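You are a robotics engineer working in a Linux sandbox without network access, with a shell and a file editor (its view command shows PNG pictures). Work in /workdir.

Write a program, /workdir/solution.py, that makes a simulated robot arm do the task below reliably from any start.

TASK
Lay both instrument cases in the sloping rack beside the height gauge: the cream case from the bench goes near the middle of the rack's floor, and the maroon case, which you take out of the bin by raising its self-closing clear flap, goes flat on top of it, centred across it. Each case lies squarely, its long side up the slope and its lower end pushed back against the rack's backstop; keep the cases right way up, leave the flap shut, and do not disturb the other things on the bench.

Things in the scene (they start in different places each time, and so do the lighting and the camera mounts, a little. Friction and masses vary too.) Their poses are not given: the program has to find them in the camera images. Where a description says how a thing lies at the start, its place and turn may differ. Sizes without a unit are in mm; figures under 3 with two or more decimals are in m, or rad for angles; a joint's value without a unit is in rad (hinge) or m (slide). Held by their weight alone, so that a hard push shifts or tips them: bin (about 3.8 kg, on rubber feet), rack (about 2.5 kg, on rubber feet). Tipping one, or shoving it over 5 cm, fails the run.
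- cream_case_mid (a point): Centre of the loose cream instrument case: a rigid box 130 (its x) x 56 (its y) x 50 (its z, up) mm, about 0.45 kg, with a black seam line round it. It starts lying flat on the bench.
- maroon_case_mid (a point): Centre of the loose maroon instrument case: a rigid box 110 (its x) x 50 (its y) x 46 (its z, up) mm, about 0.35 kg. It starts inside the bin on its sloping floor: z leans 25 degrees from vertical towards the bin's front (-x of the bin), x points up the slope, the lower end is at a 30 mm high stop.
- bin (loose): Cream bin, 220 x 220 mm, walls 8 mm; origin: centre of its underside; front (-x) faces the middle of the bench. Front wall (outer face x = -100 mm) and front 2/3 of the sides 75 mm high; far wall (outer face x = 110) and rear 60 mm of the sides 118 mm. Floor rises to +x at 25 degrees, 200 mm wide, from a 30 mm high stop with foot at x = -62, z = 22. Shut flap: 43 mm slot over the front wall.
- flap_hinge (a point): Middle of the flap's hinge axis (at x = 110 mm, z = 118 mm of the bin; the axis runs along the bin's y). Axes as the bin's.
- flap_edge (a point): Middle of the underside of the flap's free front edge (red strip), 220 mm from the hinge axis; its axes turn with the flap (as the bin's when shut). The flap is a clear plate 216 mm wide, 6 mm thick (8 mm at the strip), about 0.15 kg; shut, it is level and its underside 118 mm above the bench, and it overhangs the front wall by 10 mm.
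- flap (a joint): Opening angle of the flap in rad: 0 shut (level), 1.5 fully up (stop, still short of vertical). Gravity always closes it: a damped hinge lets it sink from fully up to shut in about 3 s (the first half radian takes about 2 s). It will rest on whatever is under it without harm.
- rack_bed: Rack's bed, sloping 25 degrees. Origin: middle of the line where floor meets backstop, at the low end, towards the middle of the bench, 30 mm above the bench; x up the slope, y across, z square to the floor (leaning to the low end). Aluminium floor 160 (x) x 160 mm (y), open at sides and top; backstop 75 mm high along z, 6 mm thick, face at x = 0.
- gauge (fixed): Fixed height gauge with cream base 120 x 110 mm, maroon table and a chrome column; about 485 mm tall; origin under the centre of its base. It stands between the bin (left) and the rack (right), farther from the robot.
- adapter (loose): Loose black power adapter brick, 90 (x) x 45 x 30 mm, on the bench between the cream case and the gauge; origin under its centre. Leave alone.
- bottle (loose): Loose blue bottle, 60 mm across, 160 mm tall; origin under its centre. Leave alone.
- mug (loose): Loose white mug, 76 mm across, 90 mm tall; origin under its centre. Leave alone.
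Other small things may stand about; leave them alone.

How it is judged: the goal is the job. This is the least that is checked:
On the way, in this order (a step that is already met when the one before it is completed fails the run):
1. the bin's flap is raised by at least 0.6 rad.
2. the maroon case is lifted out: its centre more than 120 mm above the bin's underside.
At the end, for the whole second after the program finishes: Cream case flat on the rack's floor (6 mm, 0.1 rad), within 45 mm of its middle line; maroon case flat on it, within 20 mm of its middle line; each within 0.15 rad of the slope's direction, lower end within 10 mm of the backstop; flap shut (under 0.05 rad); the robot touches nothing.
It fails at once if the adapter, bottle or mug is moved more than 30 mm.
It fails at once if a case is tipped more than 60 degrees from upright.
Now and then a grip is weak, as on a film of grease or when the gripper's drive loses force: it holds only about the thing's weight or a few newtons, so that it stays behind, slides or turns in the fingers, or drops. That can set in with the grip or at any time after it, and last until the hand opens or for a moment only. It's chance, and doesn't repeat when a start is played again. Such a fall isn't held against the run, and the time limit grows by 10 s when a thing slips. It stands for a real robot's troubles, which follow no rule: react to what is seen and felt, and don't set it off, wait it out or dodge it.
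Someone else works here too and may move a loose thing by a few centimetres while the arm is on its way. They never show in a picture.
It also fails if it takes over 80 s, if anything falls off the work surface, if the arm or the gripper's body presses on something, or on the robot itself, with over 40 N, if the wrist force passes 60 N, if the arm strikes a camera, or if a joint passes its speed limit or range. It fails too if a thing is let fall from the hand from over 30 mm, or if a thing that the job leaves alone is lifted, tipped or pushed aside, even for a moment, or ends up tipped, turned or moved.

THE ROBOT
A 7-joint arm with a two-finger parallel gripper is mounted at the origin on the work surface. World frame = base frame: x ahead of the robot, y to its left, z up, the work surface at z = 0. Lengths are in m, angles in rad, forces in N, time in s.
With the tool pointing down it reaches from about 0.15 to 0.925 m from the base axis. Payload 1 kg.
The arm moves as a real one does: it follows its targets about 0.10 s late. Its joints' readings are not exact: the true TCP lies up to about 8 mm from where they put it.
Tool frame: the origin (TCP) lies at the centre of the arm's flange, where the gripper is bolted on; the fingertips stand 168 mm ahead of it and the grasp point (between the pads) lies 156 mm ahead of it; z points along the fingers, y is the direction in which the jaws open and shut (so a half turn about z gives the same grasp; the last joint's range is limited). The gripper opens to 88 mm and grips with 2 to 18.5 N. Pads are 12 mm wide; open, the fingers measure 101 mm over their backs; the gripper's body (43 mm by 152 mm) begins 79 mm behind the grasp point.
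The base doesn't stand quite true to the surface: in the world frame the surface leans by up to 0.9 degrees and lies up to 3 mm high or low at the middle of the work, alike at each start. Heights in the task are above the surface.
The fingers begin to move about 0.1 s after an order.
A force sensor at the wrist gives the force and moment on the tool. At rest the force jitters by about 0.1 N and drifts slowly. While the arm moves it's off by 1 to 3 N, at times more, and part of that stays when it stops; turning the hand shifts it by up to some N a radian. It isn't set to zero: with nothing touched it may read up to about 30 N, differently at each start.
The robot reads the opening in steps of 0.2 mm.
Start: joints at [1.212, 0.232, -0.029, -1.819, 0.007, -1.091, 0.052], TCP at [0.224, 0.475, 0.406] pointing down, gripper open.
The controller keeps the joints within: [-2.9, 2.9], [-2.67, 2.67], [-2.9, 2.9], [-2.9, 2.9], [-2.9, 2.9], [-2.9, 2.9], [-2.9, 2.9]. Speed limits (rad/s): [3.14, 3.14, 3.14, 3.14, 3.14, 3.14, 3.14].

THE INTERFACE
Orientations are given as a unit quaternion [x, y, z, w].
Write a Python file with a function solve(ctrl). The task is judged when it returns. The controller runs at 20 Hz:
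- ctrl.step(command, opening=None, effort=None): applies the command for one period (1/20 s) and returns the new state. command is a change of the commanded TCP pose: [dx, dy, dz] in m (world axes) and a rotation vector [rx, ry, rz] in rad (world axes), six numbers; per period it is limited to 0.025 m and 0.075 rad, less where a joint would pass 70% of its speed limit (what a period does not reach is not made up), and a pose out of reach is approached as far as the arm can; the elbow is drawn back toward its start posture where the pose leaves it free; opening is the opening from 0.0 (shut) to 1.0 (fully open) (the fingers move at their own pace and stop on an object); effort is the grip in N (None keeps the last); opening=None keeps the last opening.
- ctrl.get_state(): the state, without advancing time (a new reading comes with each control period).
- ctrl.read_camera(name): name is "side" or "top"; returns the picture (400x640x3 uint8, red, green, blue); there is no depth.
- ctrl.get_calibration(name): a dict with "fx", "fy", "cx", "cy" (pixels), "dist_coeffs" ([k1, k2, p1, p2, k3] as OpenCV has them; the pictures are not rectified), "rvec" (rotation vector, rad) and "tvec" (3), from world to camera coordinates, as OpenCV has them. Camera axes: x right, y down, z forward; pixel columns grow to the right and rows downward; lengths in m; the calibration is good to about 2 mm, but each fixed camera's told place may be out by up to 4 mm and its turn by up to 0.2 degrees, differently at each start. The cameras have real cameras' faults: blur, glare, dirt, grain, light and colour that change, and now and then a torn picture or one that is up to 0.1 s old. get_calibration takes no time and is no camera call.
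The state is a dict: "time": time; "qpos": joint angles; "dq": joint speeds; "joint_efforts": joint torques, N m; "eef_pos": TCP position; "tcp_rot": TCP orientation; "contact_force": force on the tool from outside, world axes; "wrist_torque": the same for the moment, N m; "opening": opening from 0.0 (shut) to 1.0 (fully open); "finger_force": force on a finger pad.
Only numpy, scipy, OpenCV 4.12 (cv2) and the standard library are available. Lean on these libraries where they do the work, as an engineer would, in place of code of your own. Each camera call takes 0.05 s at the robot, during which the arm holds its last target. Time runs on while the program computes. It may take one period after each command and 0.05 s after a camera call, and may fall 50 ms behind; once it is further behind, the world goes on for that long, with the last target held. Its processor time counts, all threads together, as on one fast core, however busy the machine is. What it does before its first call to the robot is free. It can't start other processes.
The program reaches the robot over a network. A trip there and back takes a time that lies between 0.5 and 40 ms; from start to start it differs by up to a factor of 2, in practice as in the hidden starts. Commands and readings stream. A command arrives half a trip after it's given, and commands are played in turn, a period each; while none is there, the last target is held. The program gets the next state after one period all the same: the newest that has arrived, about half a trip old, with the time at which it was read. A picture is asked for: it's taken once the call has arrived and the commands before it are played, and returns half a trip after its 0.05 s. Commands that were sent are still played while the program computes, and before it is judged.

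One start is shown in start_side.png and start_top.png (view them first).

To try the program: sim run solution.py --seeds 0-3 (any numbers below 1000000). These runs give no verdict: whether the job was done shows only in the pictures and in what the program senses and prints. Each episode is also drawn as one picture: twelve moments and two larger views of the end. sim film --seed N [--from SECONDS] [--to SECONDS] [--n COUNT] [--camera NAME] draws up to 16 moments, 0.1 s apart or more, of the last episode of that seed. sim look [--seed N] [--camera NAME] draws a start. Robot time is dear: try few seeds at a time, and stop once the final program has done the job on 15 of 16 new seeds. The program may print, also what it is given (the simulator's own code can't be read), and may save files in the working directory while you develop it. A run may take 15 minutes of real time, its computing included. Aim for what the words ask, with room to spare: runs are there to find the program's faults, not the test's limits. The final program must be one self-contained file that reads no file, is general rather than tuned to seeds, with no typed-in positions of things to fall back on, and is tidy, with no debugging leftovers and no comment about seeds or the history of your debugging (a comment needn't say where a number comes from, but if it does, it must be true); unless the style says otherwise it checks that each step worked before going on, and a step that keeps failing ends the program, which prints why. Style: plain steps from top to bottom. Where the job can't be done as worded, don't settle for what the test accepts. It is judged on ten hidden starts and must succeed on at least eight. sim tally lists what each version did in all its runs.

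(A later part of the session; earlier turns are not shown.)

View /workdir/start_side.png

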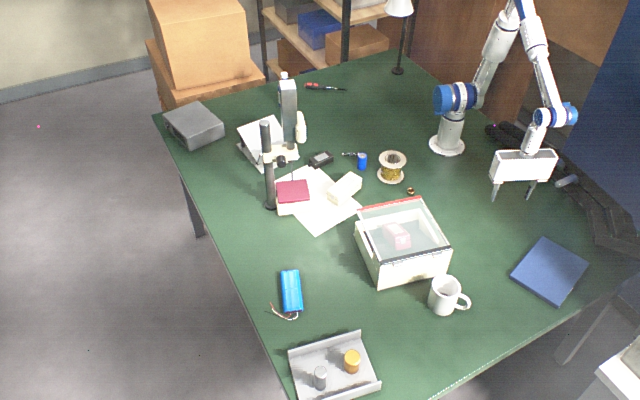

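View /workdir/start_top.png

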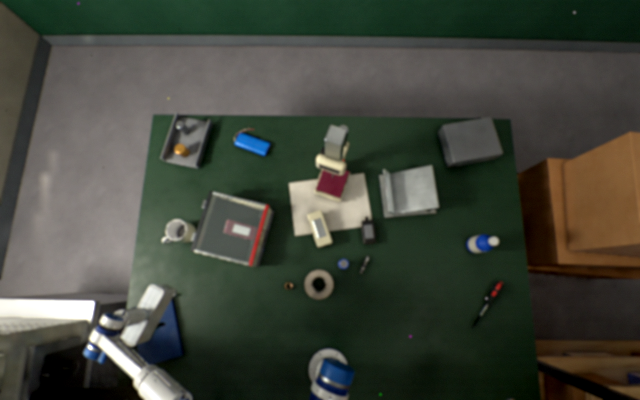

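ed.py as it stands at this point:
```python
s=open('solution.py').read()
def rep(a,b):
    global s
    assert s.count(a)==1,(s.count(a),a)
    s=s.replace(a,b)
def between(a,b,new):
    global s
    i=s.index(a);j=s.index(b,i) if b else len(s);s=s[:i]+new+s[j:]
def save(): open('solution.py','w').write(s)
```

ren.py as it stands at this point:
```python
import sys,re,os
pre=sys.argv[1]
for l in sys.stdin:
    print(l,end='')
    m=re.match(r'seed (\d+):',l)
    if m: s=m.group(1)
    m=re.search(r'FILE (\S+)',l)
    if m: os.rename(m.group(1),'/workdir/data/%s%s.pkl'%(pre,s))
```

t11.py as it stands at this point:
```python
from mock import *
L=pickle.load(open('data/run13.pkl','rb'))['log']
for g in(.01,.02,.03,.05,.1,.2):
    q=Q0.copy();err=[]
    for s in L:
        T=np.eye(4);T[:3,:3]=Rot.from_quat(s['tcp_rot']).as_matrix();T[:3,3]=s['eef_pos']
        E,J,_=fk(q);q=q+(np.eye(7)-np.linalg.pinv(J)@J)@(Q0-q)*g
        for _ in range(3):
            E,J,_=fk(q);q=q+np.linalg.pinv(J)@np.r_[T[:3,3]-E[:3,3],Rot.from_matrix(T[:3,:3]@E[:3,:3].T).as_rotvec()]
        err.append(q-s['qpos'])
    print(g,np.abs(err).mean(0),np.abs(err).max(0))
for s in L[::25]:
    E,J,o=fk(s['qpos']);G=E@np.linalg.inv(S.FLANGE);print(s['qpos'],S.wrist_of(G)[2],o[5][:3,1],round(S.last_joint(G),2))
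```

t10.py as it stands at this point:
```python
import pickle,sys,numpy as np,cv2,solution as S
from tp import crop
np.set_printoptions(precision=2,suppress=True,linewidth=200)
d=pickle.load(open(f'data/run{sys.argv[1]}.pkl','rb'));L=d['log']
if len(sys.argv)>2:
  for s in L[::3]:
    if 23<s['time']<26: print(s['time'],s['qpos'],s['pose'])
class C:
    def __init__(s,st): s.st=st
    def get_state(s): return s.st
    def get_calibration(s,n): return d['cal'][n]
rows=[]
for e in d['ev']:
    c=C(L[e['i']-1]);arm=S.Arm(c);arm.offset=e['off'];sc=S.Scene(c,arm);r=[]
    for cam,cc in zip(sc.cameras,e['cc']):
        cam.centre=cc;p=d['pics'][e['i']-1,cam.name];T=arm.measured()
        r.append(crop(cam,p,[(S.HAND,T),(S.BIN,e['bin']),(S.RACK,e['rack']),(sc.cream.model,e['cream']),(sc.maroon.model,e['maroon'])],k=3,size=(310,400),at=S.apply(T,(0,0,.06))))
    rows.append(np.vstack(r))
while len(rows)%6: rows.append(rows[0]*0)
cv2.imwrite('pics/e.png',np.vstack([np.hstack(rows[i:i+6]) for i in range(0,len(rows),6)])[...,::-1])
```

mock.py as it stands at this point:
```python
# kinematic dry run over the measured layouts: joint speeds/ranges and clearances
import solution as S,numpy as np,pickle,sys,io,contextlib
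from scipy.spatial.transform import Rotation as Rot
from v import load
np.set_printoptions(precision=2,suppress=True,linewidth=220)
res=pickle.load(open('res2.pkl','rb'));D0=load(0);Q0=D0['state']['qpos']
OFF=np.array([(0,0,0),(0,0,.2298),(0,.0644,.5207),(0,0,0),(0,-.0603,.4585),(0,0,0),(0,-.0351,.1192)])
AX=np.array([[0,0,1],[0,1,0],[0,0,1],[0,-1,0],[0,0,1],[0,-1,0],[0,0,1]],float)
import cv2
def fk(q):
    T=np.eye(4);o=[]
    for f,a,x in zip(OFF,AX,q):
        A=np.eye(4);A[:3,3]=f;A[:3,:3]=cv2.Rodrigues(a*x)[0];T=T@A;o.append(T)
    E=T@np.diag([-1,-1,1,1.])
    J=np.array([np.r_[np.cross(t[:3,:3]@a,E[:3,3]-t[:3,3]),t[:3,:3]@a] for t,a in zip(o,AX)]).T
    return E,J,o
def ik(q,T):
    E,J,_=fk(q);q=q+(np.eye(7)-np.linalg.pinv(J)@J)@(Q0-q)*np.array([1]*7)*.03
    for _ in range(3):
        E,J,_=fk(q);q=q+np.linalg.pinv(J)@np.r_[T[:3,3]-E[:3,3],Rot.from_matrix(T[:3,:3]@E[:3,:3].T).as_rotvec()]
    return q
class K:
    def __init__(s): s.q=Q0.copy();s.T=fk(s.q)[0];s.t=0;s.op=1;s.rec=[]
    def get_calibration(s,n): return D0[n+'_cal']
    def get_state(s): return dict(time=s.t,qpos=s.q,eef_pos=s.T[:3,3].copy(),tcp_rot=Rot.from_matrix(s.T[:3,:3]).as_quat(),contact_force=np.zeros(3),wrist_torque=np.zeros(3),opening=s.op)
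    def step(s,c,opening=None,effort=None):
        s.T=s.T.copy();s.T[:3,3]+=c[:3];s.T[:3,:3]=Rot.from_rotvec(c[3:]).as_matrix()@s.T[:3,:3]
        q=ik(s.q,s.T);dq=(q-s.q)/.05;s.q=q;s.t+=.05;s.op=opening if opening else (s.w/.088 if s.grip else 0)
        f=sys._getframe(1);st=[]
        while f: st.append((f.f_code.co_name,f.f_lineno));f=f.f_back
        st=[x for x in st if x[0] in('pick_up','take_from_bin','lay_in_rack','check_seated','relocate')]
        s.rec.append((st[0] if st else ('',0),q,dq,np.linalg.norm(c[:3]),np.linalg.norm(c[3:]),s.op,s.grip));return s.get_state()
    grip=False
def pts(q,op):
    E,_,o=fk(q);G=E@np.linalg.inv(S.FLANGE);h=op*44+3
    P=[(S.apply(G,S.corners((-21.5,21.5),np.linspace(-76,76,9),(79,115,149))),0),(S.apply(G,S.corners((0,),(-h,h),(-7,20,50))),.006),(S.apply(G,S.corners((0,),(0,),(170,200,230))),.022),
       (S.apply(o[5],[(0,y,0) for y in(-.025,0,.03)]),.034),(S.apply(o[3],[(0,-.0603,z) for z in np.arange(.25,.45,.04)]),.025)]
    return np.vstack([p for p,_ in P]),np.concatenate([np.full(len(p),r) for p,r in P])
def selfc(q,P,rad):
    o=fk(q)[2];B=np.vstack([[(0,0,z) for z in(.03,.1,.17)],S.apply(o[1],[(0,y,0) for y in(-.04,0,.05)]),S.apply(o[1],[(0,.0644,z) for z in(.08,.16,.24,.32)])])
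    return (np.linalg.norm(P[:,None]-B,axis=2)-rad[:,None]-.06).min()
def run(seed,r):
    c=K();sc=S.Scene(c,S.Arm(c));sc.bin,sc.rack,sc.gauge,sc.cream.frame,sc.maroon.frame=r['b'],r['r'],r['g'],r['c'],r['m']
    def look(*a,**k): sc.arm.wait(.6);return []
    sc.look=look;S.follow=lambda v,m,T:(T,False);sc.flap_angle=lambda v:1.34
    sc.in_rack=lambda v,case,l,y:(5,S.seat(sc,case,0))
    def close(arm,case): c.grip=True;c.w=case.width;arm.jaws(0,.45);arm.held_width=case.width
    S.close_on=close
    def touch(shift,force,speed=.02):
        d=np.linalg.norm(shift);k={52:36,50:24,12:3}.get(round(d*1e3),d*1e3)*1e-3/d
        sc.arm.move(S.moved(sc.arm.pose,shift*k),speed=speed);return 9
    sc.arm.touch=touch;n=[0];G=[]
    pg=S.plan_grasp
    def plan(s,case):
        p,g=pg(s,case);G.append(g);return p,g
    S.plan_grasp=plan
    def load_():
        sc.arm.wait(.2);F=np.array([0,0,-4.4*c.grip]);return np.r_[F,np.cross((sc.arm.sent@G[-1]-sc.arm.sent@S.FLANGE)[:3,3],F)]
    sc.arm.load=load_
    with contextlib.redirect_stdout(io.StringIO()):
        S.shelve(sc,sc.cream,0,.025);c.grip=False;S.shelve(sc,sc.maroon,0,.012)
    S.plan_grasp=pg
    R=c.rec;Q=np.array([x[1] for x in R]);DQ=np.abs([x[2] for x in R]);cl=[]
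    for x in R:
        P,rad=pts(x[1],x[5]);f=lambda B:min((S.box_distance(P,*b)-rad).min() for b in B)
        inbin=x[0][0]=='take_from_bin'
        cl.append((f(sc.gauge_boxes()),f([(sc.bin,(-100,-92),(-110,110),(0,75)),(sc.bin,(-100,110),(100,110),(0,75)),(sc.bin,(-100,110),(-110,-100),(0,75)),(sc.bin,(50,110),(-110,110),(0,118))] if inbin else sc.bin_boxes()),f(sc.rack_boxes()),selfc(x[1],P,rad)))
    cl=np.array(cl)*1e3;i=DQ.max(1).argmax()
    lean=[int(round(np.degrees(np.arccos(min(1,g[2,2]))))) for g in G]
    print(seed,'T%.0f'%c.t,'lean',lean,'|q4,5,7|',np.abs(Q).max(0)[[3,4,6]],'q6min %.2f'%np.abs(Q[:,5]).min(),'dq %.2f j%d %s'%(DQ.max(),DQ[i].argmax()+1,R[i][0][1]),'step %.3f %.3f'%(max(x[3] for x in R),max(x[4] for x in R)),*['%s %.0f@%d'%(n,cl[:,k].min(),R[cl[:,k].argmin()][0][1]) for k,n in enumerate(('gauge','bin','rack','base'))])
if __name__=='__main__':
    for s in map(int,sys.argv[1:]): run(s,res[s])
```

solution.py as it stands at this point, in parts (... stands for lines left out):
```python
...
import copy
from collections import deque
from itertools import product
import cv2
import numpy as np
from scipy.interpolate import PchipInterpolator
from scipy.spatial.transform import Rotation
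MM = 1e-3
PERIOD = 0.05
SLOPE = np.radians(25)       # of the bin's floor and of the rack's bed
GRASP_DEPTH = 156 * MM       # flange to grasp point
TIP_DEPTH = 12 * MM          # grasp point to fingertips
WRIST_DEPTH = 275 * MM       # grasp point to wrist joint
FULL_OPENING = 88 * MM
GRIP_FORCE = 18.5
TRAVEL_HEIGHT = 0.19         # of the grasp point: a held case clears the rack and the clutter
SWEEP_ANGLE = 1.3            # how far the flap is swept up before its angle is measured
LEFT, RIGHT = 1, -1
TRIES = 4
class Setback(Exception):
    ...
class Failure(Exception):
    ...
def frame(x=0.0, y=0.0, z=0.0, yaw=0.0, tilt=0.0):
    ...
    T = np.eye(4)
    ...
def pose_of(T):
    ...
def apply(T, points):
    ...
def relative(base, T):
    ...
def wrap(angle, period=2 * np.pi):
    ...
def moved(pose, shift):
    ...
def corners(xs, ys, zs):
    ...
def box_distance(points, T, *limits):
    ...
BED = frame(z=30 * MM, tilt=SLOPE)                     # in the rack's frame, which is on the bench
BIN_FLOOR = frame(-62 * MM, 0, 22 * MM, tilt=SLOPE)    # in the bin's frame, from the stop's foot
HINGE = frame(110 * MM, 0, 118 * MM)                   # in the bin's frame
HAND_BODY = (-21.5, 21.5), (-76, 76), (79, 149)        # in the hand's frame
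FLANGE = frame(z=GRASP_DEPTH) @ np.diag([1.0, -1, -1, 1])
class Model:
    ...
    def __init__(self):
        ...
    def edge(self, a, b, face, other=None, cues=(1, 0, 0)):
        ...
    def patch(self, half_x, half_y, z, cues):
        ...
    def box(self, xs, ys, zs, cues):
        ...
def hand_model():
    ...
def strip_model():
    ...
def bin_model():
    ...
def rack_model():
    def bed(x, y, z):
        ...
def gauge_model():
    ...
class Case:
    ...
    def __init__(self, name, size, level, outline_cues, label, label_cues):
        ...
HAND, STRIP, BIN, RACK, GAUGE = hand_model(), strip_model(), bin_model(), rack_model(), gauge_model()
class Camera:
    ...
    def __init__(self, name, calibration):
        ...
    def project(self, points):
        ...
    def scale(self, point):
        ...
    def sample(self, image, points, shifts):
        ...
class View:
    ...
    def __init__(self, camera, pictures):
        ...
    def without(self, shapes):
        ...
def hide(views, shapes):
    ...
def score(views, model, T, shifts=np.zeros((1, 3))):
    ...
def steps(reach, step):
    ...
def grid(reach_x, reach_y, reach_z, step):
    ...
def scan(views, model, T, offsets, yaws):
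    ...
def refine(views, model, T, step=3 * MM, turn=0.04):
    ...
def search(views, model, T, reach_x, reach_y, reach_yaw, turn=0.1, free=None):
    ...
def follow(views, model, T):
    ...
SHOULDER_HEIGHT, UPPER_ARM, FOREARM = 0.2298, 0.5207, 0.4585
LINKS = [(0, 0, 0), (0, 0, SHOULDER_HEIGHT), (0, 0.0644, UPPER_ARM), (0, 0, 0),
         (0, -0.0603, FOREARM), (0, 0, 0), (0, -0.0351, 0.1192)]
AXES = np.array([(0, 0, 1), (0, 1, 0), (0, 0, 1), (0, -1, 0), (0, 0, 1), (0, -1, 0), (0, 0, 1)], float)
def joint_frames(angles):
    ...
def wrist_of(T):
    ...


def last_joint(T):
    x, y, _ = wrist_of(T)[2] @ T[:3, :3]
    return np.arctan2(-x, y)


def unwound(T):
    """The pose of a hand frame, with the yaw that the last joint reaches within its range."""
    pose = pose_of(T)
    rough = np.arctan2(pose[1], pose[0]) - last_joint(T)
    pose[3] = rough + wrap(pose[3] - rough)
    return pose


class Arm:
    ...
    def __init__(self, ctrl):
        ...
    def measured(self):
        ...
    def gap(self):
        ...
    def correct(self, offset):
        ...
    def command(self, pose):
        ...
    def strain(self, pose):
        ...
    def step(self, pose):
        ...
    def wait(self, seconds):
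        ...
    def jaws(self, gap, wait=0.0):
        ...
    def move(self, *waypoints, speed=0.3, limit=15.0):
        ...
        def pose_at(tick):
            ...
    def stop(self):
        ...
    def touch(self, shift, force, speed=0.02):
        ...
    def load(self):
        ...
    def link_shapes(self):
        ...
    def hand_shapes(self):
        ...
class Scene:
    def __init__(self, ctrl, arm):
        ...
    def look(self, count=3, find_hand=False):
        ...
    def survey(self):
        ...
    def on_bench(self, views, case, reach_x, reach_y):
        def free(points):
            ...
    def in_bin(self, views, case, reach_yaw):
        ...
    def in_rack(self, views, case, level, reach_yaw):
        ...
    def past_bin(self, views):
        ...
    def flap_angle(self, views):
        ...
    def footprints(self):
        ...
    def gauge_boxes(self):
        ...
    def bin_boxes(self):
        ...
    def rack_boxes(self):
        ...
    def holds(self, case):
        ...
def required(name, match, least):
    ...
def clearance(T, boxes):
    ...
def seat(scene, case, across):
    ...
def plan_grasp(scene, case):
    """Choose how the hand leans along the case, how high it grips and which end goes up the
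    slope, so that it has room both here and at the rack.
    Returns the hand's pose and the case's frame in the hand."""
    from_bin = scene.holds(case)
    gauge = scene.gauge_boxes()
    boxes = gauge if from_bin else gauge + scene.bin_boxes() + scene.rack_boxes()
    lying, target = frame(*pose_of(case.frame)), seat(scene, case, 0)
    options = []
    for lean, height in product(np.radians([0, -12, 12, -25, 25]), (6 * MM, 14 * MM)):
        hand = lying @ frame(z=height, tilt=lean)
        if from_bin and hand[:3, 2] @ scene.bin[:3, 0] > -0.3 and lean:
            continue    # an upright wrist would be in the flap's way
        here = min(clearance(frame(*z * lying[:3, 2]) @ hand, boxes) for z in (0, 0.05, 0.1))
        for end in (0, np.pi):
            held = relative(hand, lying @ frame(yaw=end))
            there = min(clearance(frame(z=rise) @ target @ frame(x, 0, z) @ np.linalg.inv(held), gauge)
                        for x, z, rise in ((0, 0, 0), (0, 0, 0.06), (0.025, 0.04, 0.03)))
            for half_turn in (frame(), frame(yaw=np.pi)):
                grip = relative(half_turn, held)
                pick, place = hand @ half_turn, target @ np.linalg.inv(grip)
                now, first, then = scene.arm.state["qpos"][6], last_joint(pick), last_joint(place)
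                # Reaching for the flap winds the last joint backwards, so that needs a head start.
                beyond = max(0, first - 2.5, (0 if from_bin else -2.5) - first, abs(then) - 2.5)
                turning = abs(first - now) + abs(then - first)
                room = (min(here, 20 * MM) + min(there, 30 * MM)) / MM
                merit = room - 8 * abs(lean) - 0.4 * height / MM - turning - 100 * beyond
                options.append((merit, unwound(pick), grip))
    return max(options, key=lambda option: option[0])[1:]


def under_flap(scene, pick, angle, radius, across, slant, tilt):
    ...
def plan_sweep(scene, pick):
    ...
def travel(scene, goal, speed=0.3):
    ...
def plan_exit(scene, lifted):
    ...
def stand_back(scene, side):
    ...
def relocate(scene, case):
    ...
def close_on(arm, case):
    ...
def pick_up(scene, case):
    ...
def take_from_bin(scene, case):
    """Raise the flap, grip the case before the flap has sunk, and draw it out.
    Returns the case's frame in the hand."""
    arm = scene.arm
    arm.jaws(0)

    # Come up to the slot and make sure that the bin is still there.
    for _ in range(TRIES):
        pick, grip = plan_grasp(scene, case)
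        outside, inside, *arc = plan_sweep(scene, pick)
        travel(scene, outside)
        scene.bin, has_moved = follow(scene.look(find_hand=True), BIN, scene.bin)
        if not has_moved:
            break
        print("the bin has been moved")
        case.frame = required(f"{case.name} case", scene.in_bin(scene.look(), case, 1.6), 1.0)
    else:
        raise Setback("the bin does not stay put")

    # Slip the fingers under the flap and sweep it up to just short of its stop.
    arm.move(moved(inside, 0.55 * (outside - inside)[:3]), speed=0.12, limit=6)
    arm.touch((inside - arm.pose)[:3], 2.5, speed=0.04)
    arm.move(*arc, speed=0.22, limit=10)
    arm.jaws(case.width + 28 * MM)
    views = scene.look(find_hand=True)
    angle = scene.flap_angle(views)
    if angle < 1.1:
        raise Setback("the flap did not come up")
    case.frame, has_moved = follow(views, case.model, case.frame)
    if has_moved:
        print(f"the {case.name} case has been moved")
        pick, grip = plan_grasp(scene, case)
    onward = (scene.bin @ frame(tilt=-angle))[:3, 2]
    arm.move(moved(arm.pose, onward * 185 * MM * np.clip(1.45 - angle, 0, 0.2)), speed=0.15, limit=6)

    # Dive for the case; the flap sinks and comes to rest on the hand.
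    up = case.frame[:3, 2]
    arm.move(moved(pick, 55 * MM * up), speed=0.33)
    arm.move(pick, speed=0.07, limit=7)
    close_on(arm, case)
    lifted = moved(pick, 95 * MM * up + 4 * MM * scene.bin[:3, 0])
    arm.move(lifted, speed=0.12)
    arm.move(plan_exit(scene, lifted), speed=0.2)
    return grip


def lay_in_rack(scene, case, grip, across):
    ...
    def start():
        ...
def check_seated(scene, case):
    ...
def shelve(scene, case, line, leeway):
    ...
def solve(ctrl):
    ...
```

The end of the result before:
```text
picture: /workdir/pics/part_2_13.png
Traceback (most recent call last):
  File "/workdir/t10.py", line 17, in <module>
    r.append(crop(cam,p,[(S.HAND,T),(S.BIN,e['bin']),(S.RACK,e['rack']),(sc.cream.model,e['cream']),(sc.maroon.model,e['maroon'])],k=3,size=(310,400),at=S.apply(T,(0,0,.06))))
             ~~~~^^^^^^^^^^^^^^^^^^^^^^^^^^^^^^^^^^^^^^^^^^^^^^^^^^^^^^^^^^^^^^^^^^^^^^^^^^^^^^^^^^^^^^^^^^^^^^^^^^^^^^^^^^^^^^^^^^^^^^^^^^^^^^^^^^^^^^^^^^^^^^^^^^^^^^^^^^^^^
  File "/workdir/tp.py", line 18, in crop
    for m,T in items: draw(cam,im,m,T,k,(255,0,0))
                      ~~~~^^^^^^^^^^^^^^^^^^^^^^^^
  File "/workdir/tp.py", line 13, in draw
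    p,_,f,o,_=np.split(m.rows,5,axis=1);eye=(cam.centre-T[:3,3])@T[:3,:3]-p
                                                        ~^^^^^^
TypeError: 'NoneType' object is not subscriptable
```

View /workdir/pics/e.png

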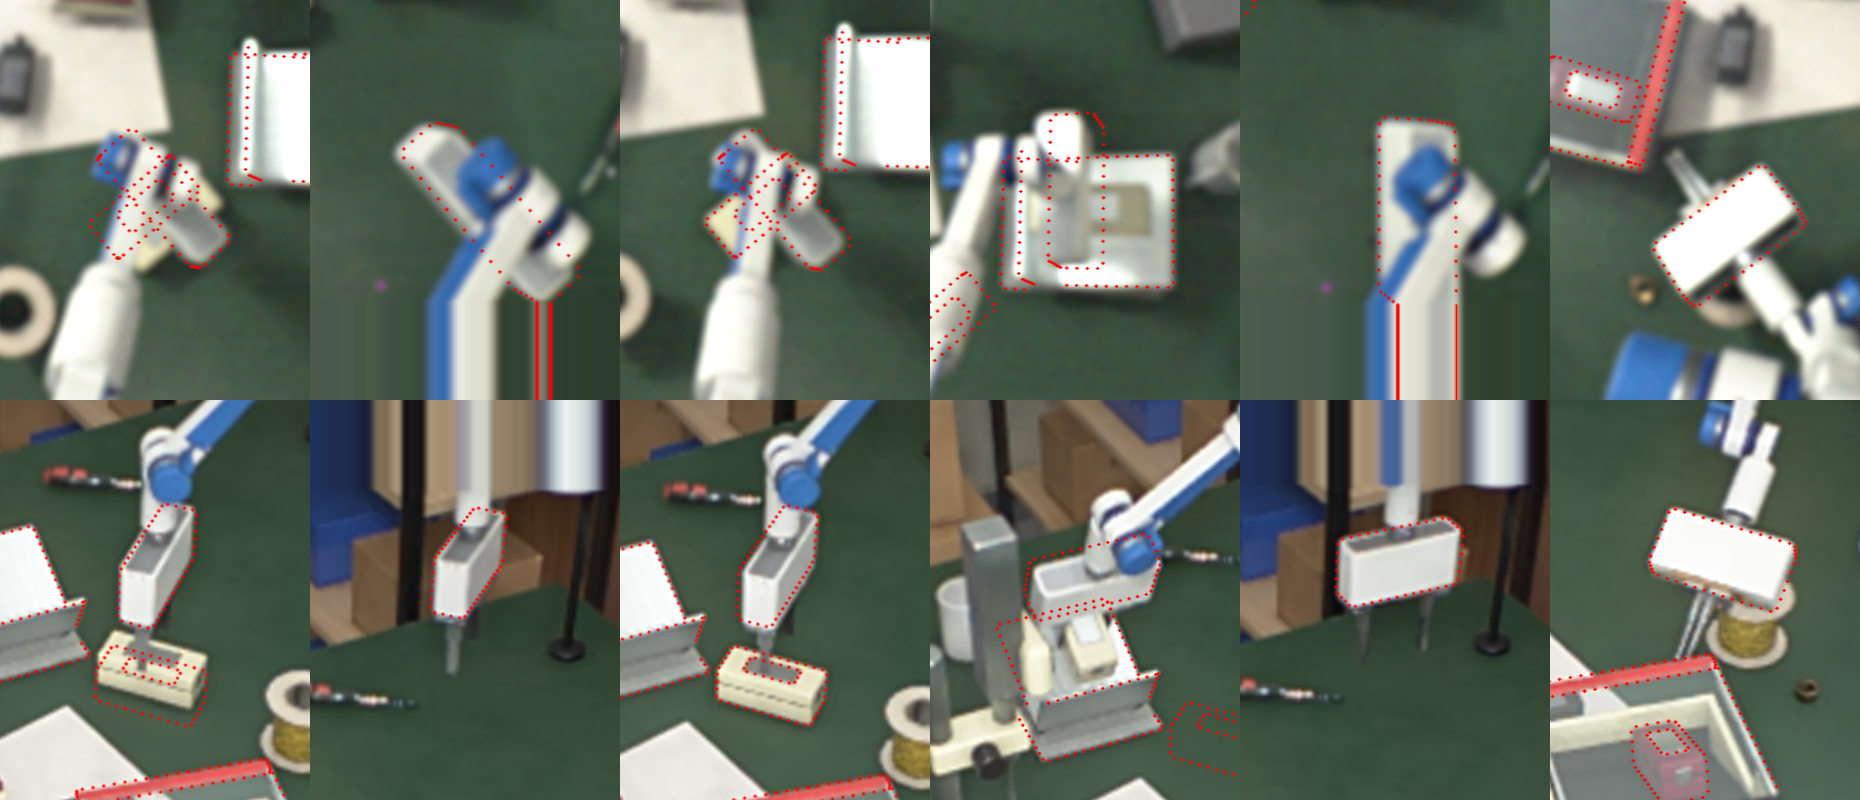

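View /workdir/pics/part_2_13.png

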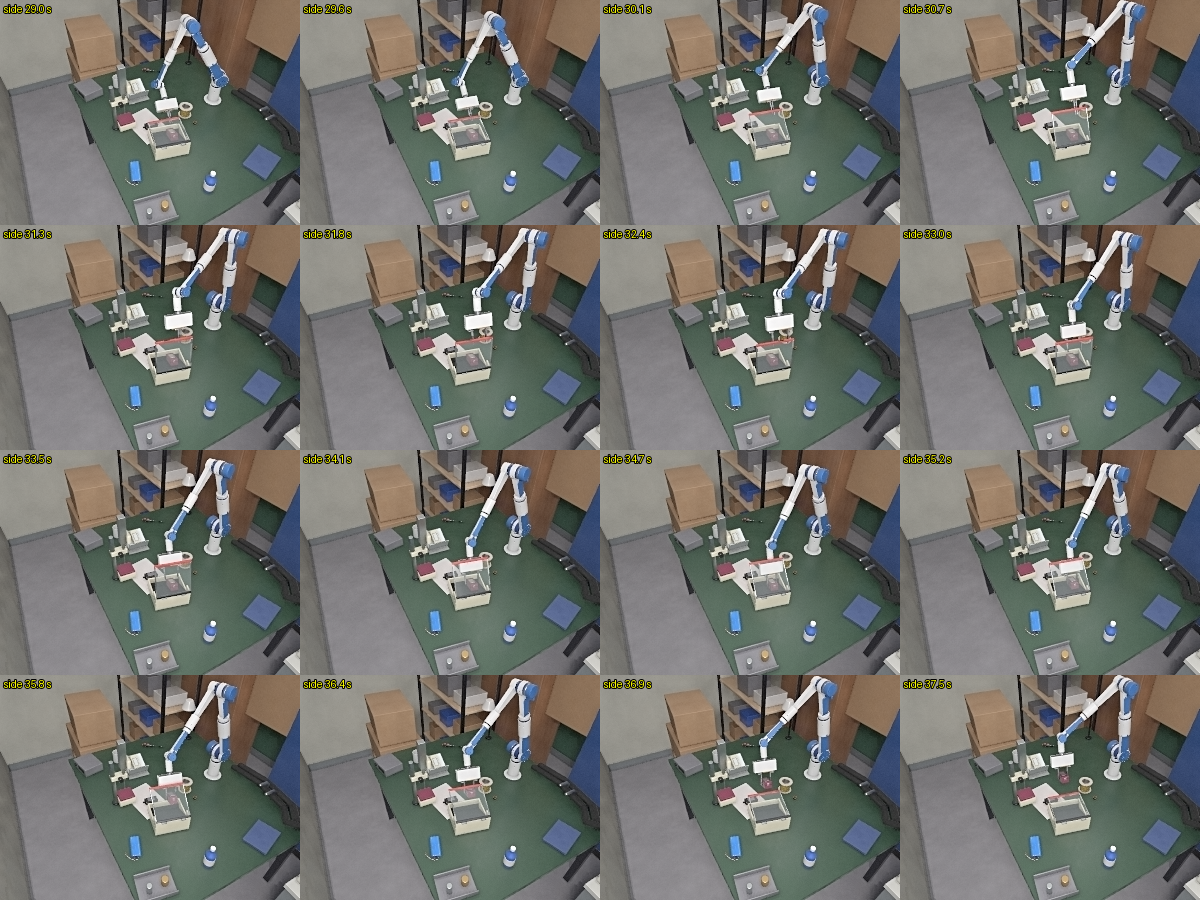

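```bash
cd /workdir; sed -i "s/^for e in d\['ev'\]:/for e in d['ev'][1:]:/" t10.py; cat > t11.py <<'E'
from mock import *
from scipy.optimize import least_squares
L=pickle.load(open('data/run13.pkl','rb'))['log']
# null-space speed observed vs. posture error
A=[];b=[]
for s,t in zip(L[:-1],L[1:]):
    if t['time']-s['time']>.06: continue
    E,J,_=fk(s['qpos']);n=np.linalg.svd(J)[2][-1]
    A.append(n*(Q0-s['qpos']));b.append(n@(t['qpos']-s['qpos']))
A=np.array(A);b=np.array(b);x=np.linalg.lstsq(A,b,rcond=None)[0];print((x*100),np.std(b),np.std(A@x-b))
E
python3 t11.py
```

```text
[ 0.02  2.54  3.23  3.23  3.02  2.46 -0.03] 0.0034187222586808414 0.0005023740882974771
```

```bash
cd /workdir; sed -i 's/@(Q0-q)\*np.array(\[1\]\*7)\*.03/@((Q0-q)*np.array([0,1,1,1,1,1,0]))*.03/' mock.py; export OMP_NUM_THREADS=1 OPENBLAS_NUM_THREADS=1; seq 0 59 | xargs -P4 -n15 python3 mock.py | sort -n | cut -d' ' -f1-9,11-15,19-; python3 t10.py 13
```

View /workdir/pics/e.png

```text
0 T43 lean [0, 0] |q4,5,7| [2.3  1.66 q6min 0.37 dq 1.62 j5 0.068 gauge 96@819 bin 14@818 rack 18@869 base 114@875
1 T43 lean [0, 0] |q4,5,7| [2.25 1.01 2.2 q6min 0.63 dq 1.50 j7 0.068 gauge 41@819 bin 14@818 rack 20@782 base 124@875
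2 T43 lean [0, 0] |q4,5,7| [2.3  1.8 2.44] q6min 0.37 dq 1.67 0.022 0.068 gauge 169@852 bin 14@818 rack 18@869 base 115@817
3 T44 lean [0, 0] |q4,5,7| [2.25 1.44 2.28] 0.47 dq 1.46 j7 807 gauge 43@807 bin 14@818 rack 18@869 base 124@875
4 T43 lean [0, 0] |q4,5,7| [2.29 1.71 2.37] 0.40 dq 1.46 j7 819 gauge 33@768 bin 14@818 rack 18@869 base 116@817
5 T42 lean [0, 0] |q4,5,7| [2.25 1.27 2.29] 0.55 dq 1.66 j7 807 gauge 105@852 bin 14@818 rack 18@869 base 123@875
6 T43 lean [0, 0] |q4,5,7| [2.16 1.17 2.23] 0.53 dq 1.63 j5 852 gauge 66@819 bin 14@818 rack 18@869 base 140@784
7 T43 lean [0, 0] |q4,5,7| [2.3  1.45 q6min 0.29 dq 1.53 j7 0.068 gauge 124@807 bin 14@818 rack 18@863 base 113@819
8 T44 lean [0, 0] |q4,5,7| [2.28 1.27 2.22] 0.52 dq 1.68 j7 807 gauge 45@819 bin 14@818 rack 18@868 base 118@875
9 T40 lean [0, 0] |q4,5,7| [2.27 1.23 1.97] 0.41 dq 1.64 j5 852 gauge 58@839 bin 14@818 rack 18@869 base 120@868
10 T46 lean [12, 0] |q4,5,7| [2.31 1.5  q6min 0.34 dq 1.50 j7 0.068 gauge 28@867 bin 14@818 rack 18@869 base 112@875
11 T45 lean [25, 25] |q4,5,7| [2.36 1.53 2.29] 0.17 dq 1.66 j7 807 gauge 27@868 bin 9@782 rack 27@869 base 103@768
12 T42 lean [0, 0] |q4,5,7| [2.28 1.52 2.28] 0.44 dq 1.69 j7 807 gauge 70@819 bin 14@818 rack 18@869 base 118@807
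13 T42 lean [0, 0] |q4,5,7| [2.26 1.34 2.29] 0.52 dq 1.67 j7 807 gauge 92@852 bin 14@818 rack 18@863 base 122@875
14 T47 lean [0, 0] |q4,5,7| [2.42 1.88 2.08] 0.33 dq 1.53 j7 807 gauge 37@819 bin 14@818 rack 18@869 base 90@807
15 T41 lean [0, 0] |q4,5,7| [2.31 1.68 2.32] 0.41 dq 1.66 j7 807 gauge 67@870 bin 14@818 rack 18@869 base 112@817
16 T43 lean [0, 0] |q4,5,7| [2.31 1.29 2.08] 0.34 dq 1.65 j5 852 gauge 54@819 bin 14@818 rack 18@869 base 113@867
17 T43 lean [0, 0] |q4,5,7| [2.14 1.32 2.14] 0.49 dq 1.58 j7 807 gauge 50@807 bin 14@818 rack 18@863 base 144@875
18 T45 lean [0, 0] |q4,5,7| [2.3  1.37 q6min 0.45 dq 1.52 j7 0.068 gauge 32@768 bin 14@818 rack 18@863 base 115@875
19 T44 lean [0, 0] |q4,5,7| [2.28 1.45 2.21] 0.37 dq 1.64 j5 852 gauge 66@807 bin 14@818 rack 18@869 base 118@868
20 T45 lean [0, 0] |q4,5,7| [2.27 1.38 2.11] 0.32 dq 1.58 j7 807 gauge 65@852 bin 14@818 rack 18@869 base 119@768
21 T42 lean [12, 12] |q4,5,7| [2.24 1.34 2.29] 0.58 dq 1.67 j7 807 gauge 37@867 bin 14@818 rack 18@869 base 126@875
22 T44 lean [25, 0] |q4,5,7| [2.4  0.99 q6min 0.00 dq 1.62 j7 0.068 gauge 80@819 bin 8@781 rack 19@869 base 96@784
23 T43 lean [0, 0] |q4,5,7| [2.26 1.52 2.3 q6min 0.40 dq 1.50 j5 0.068 gauge 70@768 bin 14@818 rack 13@781 base 122@818
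24 T43 lean [0, 0] |q4,5,7| [2.3  1.43 q6min 0.44 dq 1.67 j7 0.068 gauge 42@768 bin 14@818 rack 18@868 base 114@819
25 T43 lean [0, 0] |q4,5,7| [2.32 1.45 2.42] 0.34 dq 1.59 j7 807 gauge 152@852 bin 14@818 rack 18@869 base 111@819
26 T40 lean [0, 0] |q4,5,7| [2.14 1.1  q6min 0.56 dq 1.65 j7 0.068 gauge 50@839 bin 14@818 rack 18@869 base 143@875
27 T43 lean [0, 0] |q4,5,7| [2.12 1.19 2.28] 0.59 dq 1.47 j5 852 gauge 98@807 bin 14@818 rack 18@868 base 148@875
28 T43 lean [0, 0] |q4,5,7| [2.26 1.4  q6min 0.22 dq 1.62 j7 0.068 gauge 91@807 bin 14@818 rack 18@869 base 121@875
29 T44 lean [0, 0] |q4,5,7| [2.18 1.28 2.21] 0.43 dq 1.49 j7 807 gauge 79@839 bin 14@818 rack 18@869 base 136@875
30 T43 lean [0, 12] |q4,5,7| [2.28 1.53 2.29] 0.49 dq 1.68 j7 807 gauge 43@867 bin 14@818 rack 18@869 base 118@818
31 T42 lean [0, 0] |q4,5,7| [2.23 1.17 2.29] 0.51 dq 1.68 j7 807 gauge 43@839 bin 14@818 rack 18@869 base 127@807
32 T43 lean [0, 0] |q4,5,7| [2.31 1.72 2.45] 0.34 dq 1.64 j5 807 gauge 78@768 bin 14@818 rack 18@869 base 112@817
33 T42 lean [0, 0] |q4,5,7| [2.27 1.57 2.27] 0.46 dq 1.64 j7 807 gauge 90@819 bin 14@818 rack 18@869 base 119@875
34 T42 lean [0, 0] |q4,5,7| [2.22 1.06 1.99] 0.40 dq 1.63 j7 807 gauge 101@852 bin 14@818 rack 18@869 base 129@768
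35 T42 lean [0, 0] |q4,5,7| [2.28 1.09 1.98] 0.23 dq 1.64 j7 807 gauge 48@852 bin 14@818 rack 18@869 base 118@867
36 T43 lean [0, 0] |q4,5,7| [2.31 1.21 1.98] 0.42 dq 1.66 j7 807 gauge 44@768 bin 14@818 rack 18@869 base 113@875
37 T41 lean [0, 0] |q4,5,7| [2.24 1.4  q6min 0.51 dq 1.66 j7 0.068 gauge 117@819 bin 14@818 rack 18@869 base 125@875
38 T45 lean [0, 25] |q4,5,7| [2.28 1.3  q6min 0.57 dq 1.47 j7 0.068 gauge 34@867 bin 14@818 rack 18@869 base 117@875
39 T43 lean [0, 0] |q4,5,7| [2.26 1.58 2.36] 0.37 dq 1.68 j7 807 gauge 69@852 bin 14@818 rack 18@869 base 122@817
40 T45 lean [0, 0] |q4,5,7| [2.27 1.65 2.42] 0.34 dq 1.48 j7 807 gauge 110@807 bin 14@818 rack 18@869 base 119@817
41 T44 lean [0, 0] |q4,5,7| [2.28 1.05 2.11] 0.57 dq 1.63 j7 807 gauge 79@852 bin 14@818 rack 18@869 base 117@875
42 T48 lean [0, 0] |q4,5,7| [2.5  2.19 q6min 0.44 dq 1.63 j5 0.068 gauge 6@838 bin 14@818 rack 18@863 base 77@807
43 T45 lean [0, 0] |q4,5,7| [2.2  1.21 q6min 0.44 dq 1.46 j7 0.068 gauge 62@807 bin 14@818 rack 18@869 base 133@784
44 T46 lean [25, 0] |q4,5,7| [2.32 1.22 2.22] 0.33 dq 1.60 j7 768 gauge 48@819 bin 14@818 rack 19@869 base 110@781
45 T41 lean [0, 0] |q4,5,7| [2.16 1.04 2.12] 0.42 dq 1.64 j7 807 gauge 137@818 bin 14@818 rack 18@869 base 140@875
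46 T43 lean [0, 0] |q4,5,7| [2.29 1.15 2.04] 0.47 dq 1.66 j7 807 gauge 53@807 bin 14@818 rack 18@869 base 116@875
47 T42 lean [0, 0] |q4,5,7| [2.31 1.69 2.39] 0.37 dq 1.61 j5 807 gauge 158@870 bin 14@818 rack 18@869 base 112@817
48 T42 lean [0, 0] |q4,5,7| [2.29 1.24 2.14] 0.39 dq 1.67 j7 807 gauge 37@819 bin 14@818 rack 18@869 base 116@768
49 T43 lean [0, 0] |q4,5,7| [2.13 1.29 2.1 q6min 0.42 dq 1.59 j7 0.069 gauge 75@807 bin 14@818 rack 18@863 base 145@875
50 T43 lean [0, 0] |q4,5,7| [2.19 1.06 2.13] 0.43 dq 1.65 j7 807 gauge 41@819 bin 14@818 rack 18@868 base 135@784
51 T40 lean [0, 0] |q4,5,7| [2.25 1.22 2.05] 0.38 dq 1.66 j7 807 gauge 80@839 bin 14@818 rack 18@869 base 123@867
52 T43 lean [12, 0] |q4,5,7| [2.25 1.71 2.41] 0.38 dq 1.45 j7 819 gauge 29@875 bin 14@818 rack 17@768 base 123@817
53 T42 lean [0, 0] |q4,5,7| [2.29 1.16 2.07] 0.46 dq 1.64 j7 807 gauge 52@807 bin 14@818 rack 18@868 base 116@875
54 T43 lean [0, 0] |q4,5,7| [2.34 1.28 2.29] 0.42 dq 1.45 j7 807 gauge 135@782 bin 14@818 rack 18@869 base 107@819
55 T45 lean [0, 0] |q4,5,7| [2.32 1.65 2.39] 0.30 dq 1.59 j7 807 gauge 60@852 bin 14@818 rack 18@869 base 110@875
56 T46 lean [0, 0] |q4,5,7| [2.32 1.81 2.2 q6min 0.55 dq 1.53 j7 0.068 gauge 19@834 bin 14@818 rack 18@869 base 110@807
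57 T47 lean [0, 12] |q4,5,7| [2.3  1.35 q6min 0.48 dq 1.59 j7 0.068 gauge 24@839 bin 14@818 rack 18@863 base 113@875
58 T41 lean [0, 0] |q4,5,7| [2.23 1.44 2.28] 0.50 dq 1.67 j7 807 gauge 117@870 bin 14@818 rack 18@869 base 126@875
59 T42 lean [0, 0] |q4,5,7| [2.3  1.38 q6min 0.21 dq 1.62 j7 0.068 gauge 69@852 bin 14@818 rack 18@869 base 115@768
```

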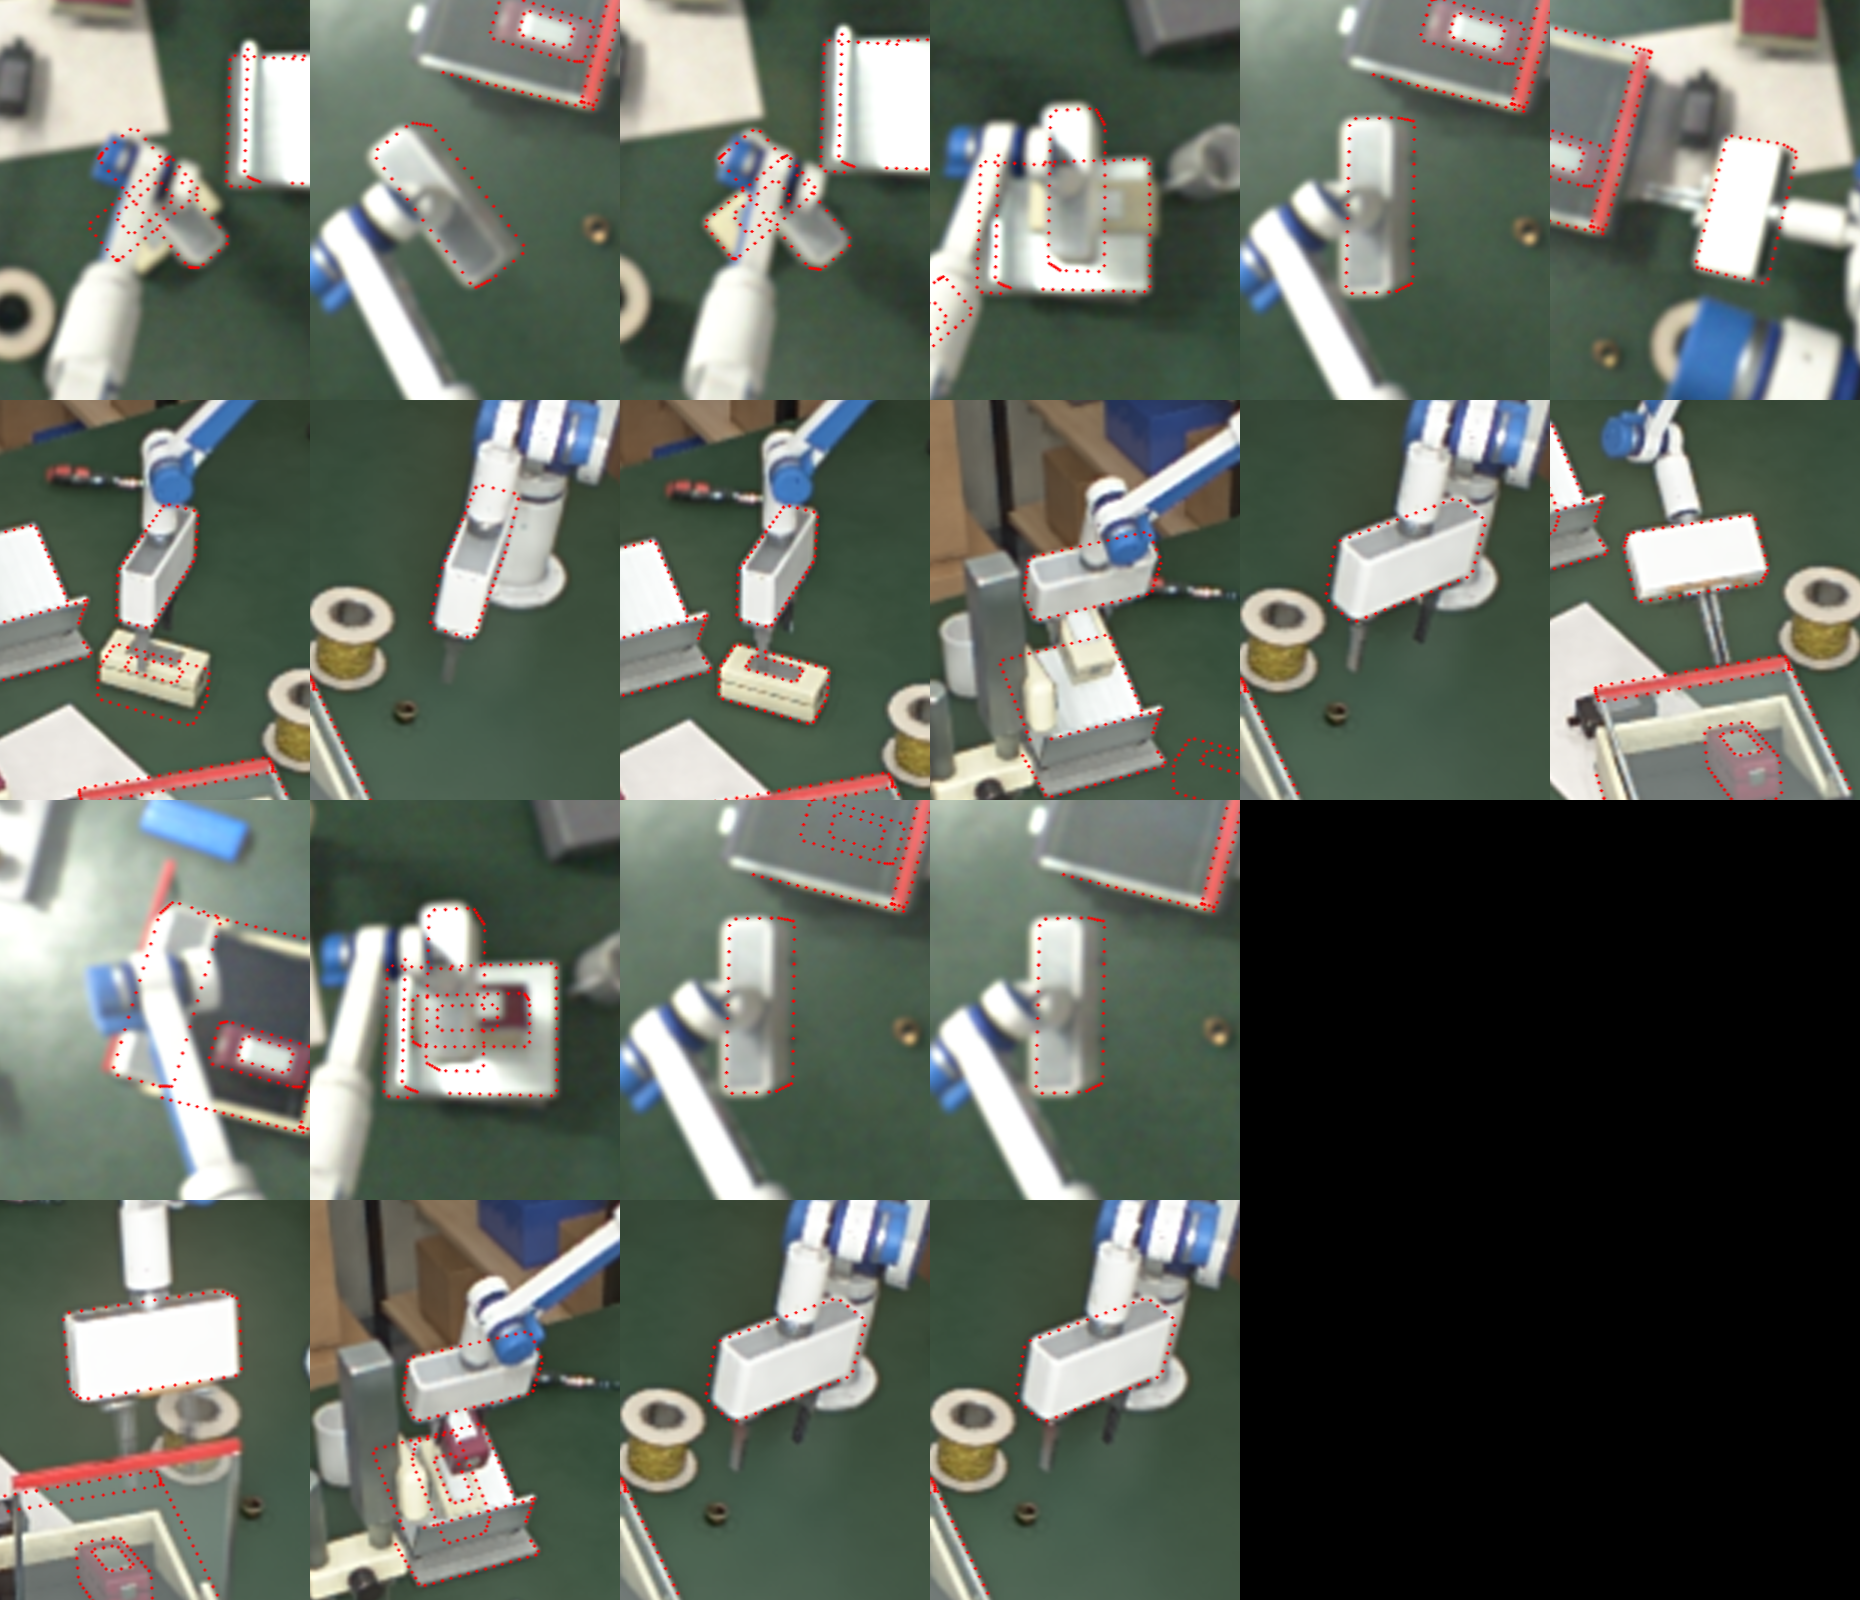

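```bash
cd /workdir; python3 - <<'E'
from ed import *
rep('''def unwound(T):''','''def wrist_bend(T):
    """About the sine of the wrist's angle; the arm is singular where it passes through zero."""
    wrist, forearm, _ = wrist_of(T)
    axis = np.cross(T[:3, 2], forearm)
    return np.linalg.norm(axis) * np.sign(np.cross(wrist, axis)[2])


def unwound(T):''')
rep("np.radians([0, -12, 12, -25, 25])","np.radians([0, -7, 7, -15, 15, -25, 25])")
rep("> -0.3 and lean:","> -0.28 and lean:")
rep("abs(then) - 2.5)\n","abs(then) - 2.5,\n                             0.25 - wrist_bend(pick), 0.25 - wrist_bend(place))\n")
rep("    lifted = moved(pick, 95 * MM * up + 4 * MM * scene.bin[:3, 0])","    lifted = moved(pick, 47 * MM * (up + (0, 0, 1)))")
save()
E
export OMP_NUM_THREADS=1 OPENBLAS_NUM_THREADS=1; echo 11 22 42 44 56 57 10 38 21 35 23 5| xargs -P4 -n3 python3 mock.py | sort -n; python3 mkdbg.py; sim run dbg.py --seeds 11,18,22,42 | python3 ren.py run
```

```text
5 T42 lean [0, 0] |q4,5,7| [2.25 1.27 2.29] q6min 0.55 dq 1.66 j7 815 step 0.022 0.068 gauge 105@860 bin 14@826 rack 18@877 base 123@883
10 T46 lean [7, 0] |q4,5,7| [2.31 1.5  2.26] q6min 0.41 dq 1.52 j7 815 step 0.022 0.068 gauge 28@875 bin 14@826 rack 18@877 base 112@883
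11 T45 lean [25, 15] |q4,5,7| [2.36 1.34 2.29] q6min 0.17 dq 1.66 j7 815 step 0.022 0.068 gauge -21@876 bin 9@790 rack 27@877 base 103@776
21 T42 lean [7, 15] |q4,5,7| [2.23 1.34 2.29] q6min 0.59 dq 1.67 j7 815 step 0.020 0.068 gauge 45@878 bin 14@826 rack 18@877 base 126@883
22 T44 lean [7, 0] |q4,5,7| [2.21 0.99 2.15] q6min 0.41 dq 1.45 j7 860 step 0.022 0.068 gauge 41@815 bin 2@789 rack 18@877 base 131@883
23 T44 lean [0, 0] |q4,5,7| [2.26 1.52 2.3 ] q6min 0.40 dq 1.42 j7 815 step 0.022 0.068 gauge 70@776 bin 14@826 rack 13@789 base 122@826
35 T42 lean [0, 0] |q4,5,7| [2.28 1.09 1.98] q6min 0.23 dq 1.64 j7 815 step 0.022 0.068 gauge 48@860 bin 14@826 rack 18@877 base 118@875
38 T45 lean [0, 7] |q4,5,7| [2.28 1.23 2.17] q6min 0.57 dq 1.47 j7 815 step 0.022 0.068 gauge 24@871 bin 14@826 rack 18@877 base 117@883
42 T48 lean [0, 7] |q4,5,7| [2.5  2.19 2.02] q6min 0.44 dq 1.63 j5 827 step 0.022 0.068 gauge 19@827 bin 14@826 rack 18@871 base 77@815
44 T46 lean [25, 0] |q4,5,7| [2.32 1.22 2.22] q6min 0.33 dq 1.60 j7 776 step 0.021 0.068 gauge 39@847 bin 14@826 rack 19@877 base 110@789
56 T46 lean [0, 0] |q4,5,7| [2.32 1.81 2.2 ] q6min 0.55 dq 1.53 j7 815 step 0.022 0.068 gauge 19@842 bin 14@826 rack 18@877 base 110@815
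57 T47 lean [0, 7] |q4,5,7| [2.31 1.35 2.17] q6min 0.44 dq 1.59 j7 815 step 0.022 0.068 gauge 36@847 bin 14@826 rack 18@871 base 113@883
seed 11: ran (60.23 s, 7.18 s of it while the program computed)
  peaks (forces smoothed over 0.04 s; joint_speed as a share of its limit): {'wrist_N': 20.32, 'joint_speed': 0.4}
  printed:
    cream case: -32 mm from the backstop, 41 mm from the middle, turned -0.00 rad
    23.7 s: the cream case is not seated
    32.1 s: the hand ran into something
    42.5 s: the hand ran into something
    53.0 s: the hand ran into something
    stopped: could not lay the cream case in 4 tries
    offsets [(0.9, [0, 0, 0]), (5.1, [-1, 3, 3]), (14.2, [0, 0, 0]), (23.7, [0, 0, 0]), (27.4, [0, 0, 0]), (31.1, [0, -1, 1]), (36.6, [0, 0, 0]), (41.6, [0, 1, 2]), (47.0, [0, 0, 0]), (52.0, [0, -1, 1]), (57.4, [0, 0, 0])]
    FILE /workdir/data/tmp_35001c3f.pkl
seed 18: ran (45.2 s, 4.01 s of it while the program computed)
  peaks (forces smoothed over 0.04 s; joint_speed as a share of its limit): {'wrist_N': 17.88, 'joint_speed': 0.38}; upsets: ['cream_case was moved 35 mm at 3.7 s']
  printed:
    the cream case has been moved
    15.4 s: the cream case did not come up squarely
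    cream case: 23 mm from the backstop, -22 mm from the middle, turned 0.02 rad
    38.9 s: the cream case is not seated
    stopped: cannot find the cream case in the pictures
    offsets [(0.9, [0, 0, 0]), (5.2, [-3, -1, -5]), (7.8, [0, 0, 0]), (10.2, [7, 8, 1]), (19.0, [0, 0, 0]), (23.1, [2, 8, 3]), (29.5, [0, 0, 0]), (38.9, [0, 0, 0]), (42.6, [0, 0, 0])]
    FILE /workdir/data/tmp_17446c9f.pkl
seed 22: ran (60.77 s, 7.94 s of it while the program computed)
  peaks (forces smoothed over 0.04 s; joint_speed as a share of its limit): {'wrist_N': 13.19, 'joint_speed': 0.51}
  printed:
    cream case: -24 mm from the backstop, 48 mm from the middle, turned 0.06 rad
    20.9 s: the cream case is not seated
    31.5 s: the jaws closed to 23 mm, not on the cream case
    42.4 s: the jaws closed to 23 mm, not on the cream case
    53.6 s: the jaws closed to 23 mm, not on the cream case
    stopped: could not lay the cream case in 4 tries
    offsets [(0.9, [0, 0, 0]), (5.1, [-2, -1, 4]), (11.6, [0, 0, 0]), (20.9, [0, 0, 0]), (24.6, [0, 0, 0]), (29.2, [1, 1, 3]), (35.6, [0, 0, 0]), (40.1, [0, 2, 2]), (46.6, [0, 0, 0]), (51.3, [0, 2, 2]), (57.7, [0, 0, 0])]
    FILE /workdir/data/tmp_4d41e1e9.pkl
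seed 42: ran (61.01 s, 2.91 s of it while the program computed)
  peaks (forces smoothed over 0.04 s; joint_speed as a share of its limit): {'wrist_N': 14.32, 'joint_speed': 0.55}
  printed:
    8.4 s: the case slipped out of the fingers
    cream case: 5 mm from the backstop, 6 mm from the middle, turned 0.01 rad
    maroon case: -5 mm from the backstop, 7 mm from the middle, turned -0.01 rad
    done
    offsets [(0.9, [0, 0, 0]), (5.3, [6, 4, 6]), (11.5, [0, 0, 0]), (15.2, [5, 3, 5]), (22.0, [0, 0, 0]), (31.1, [0, 0, 0]), (37.2, [-1, -1, 2]), (41.9, [1, 2, 2]), (50.4, [0, 0, 0]), (59.1, [0, 0, 0]), (59.7, [0, 0, 0])]
    FILE /workdir/data/tmp_05b04891.pkl
seed 11 drawn, picture: /workdir/pics/film_68_11.png
seed 18 drawn, picture: /workdir/pics/film_68_18.png
seed 22 drawn, picture: /workdir/pics/film_68_22.png
seed 42 drawn, picture: /workdir/pics/film_68_42.png
4 run
```

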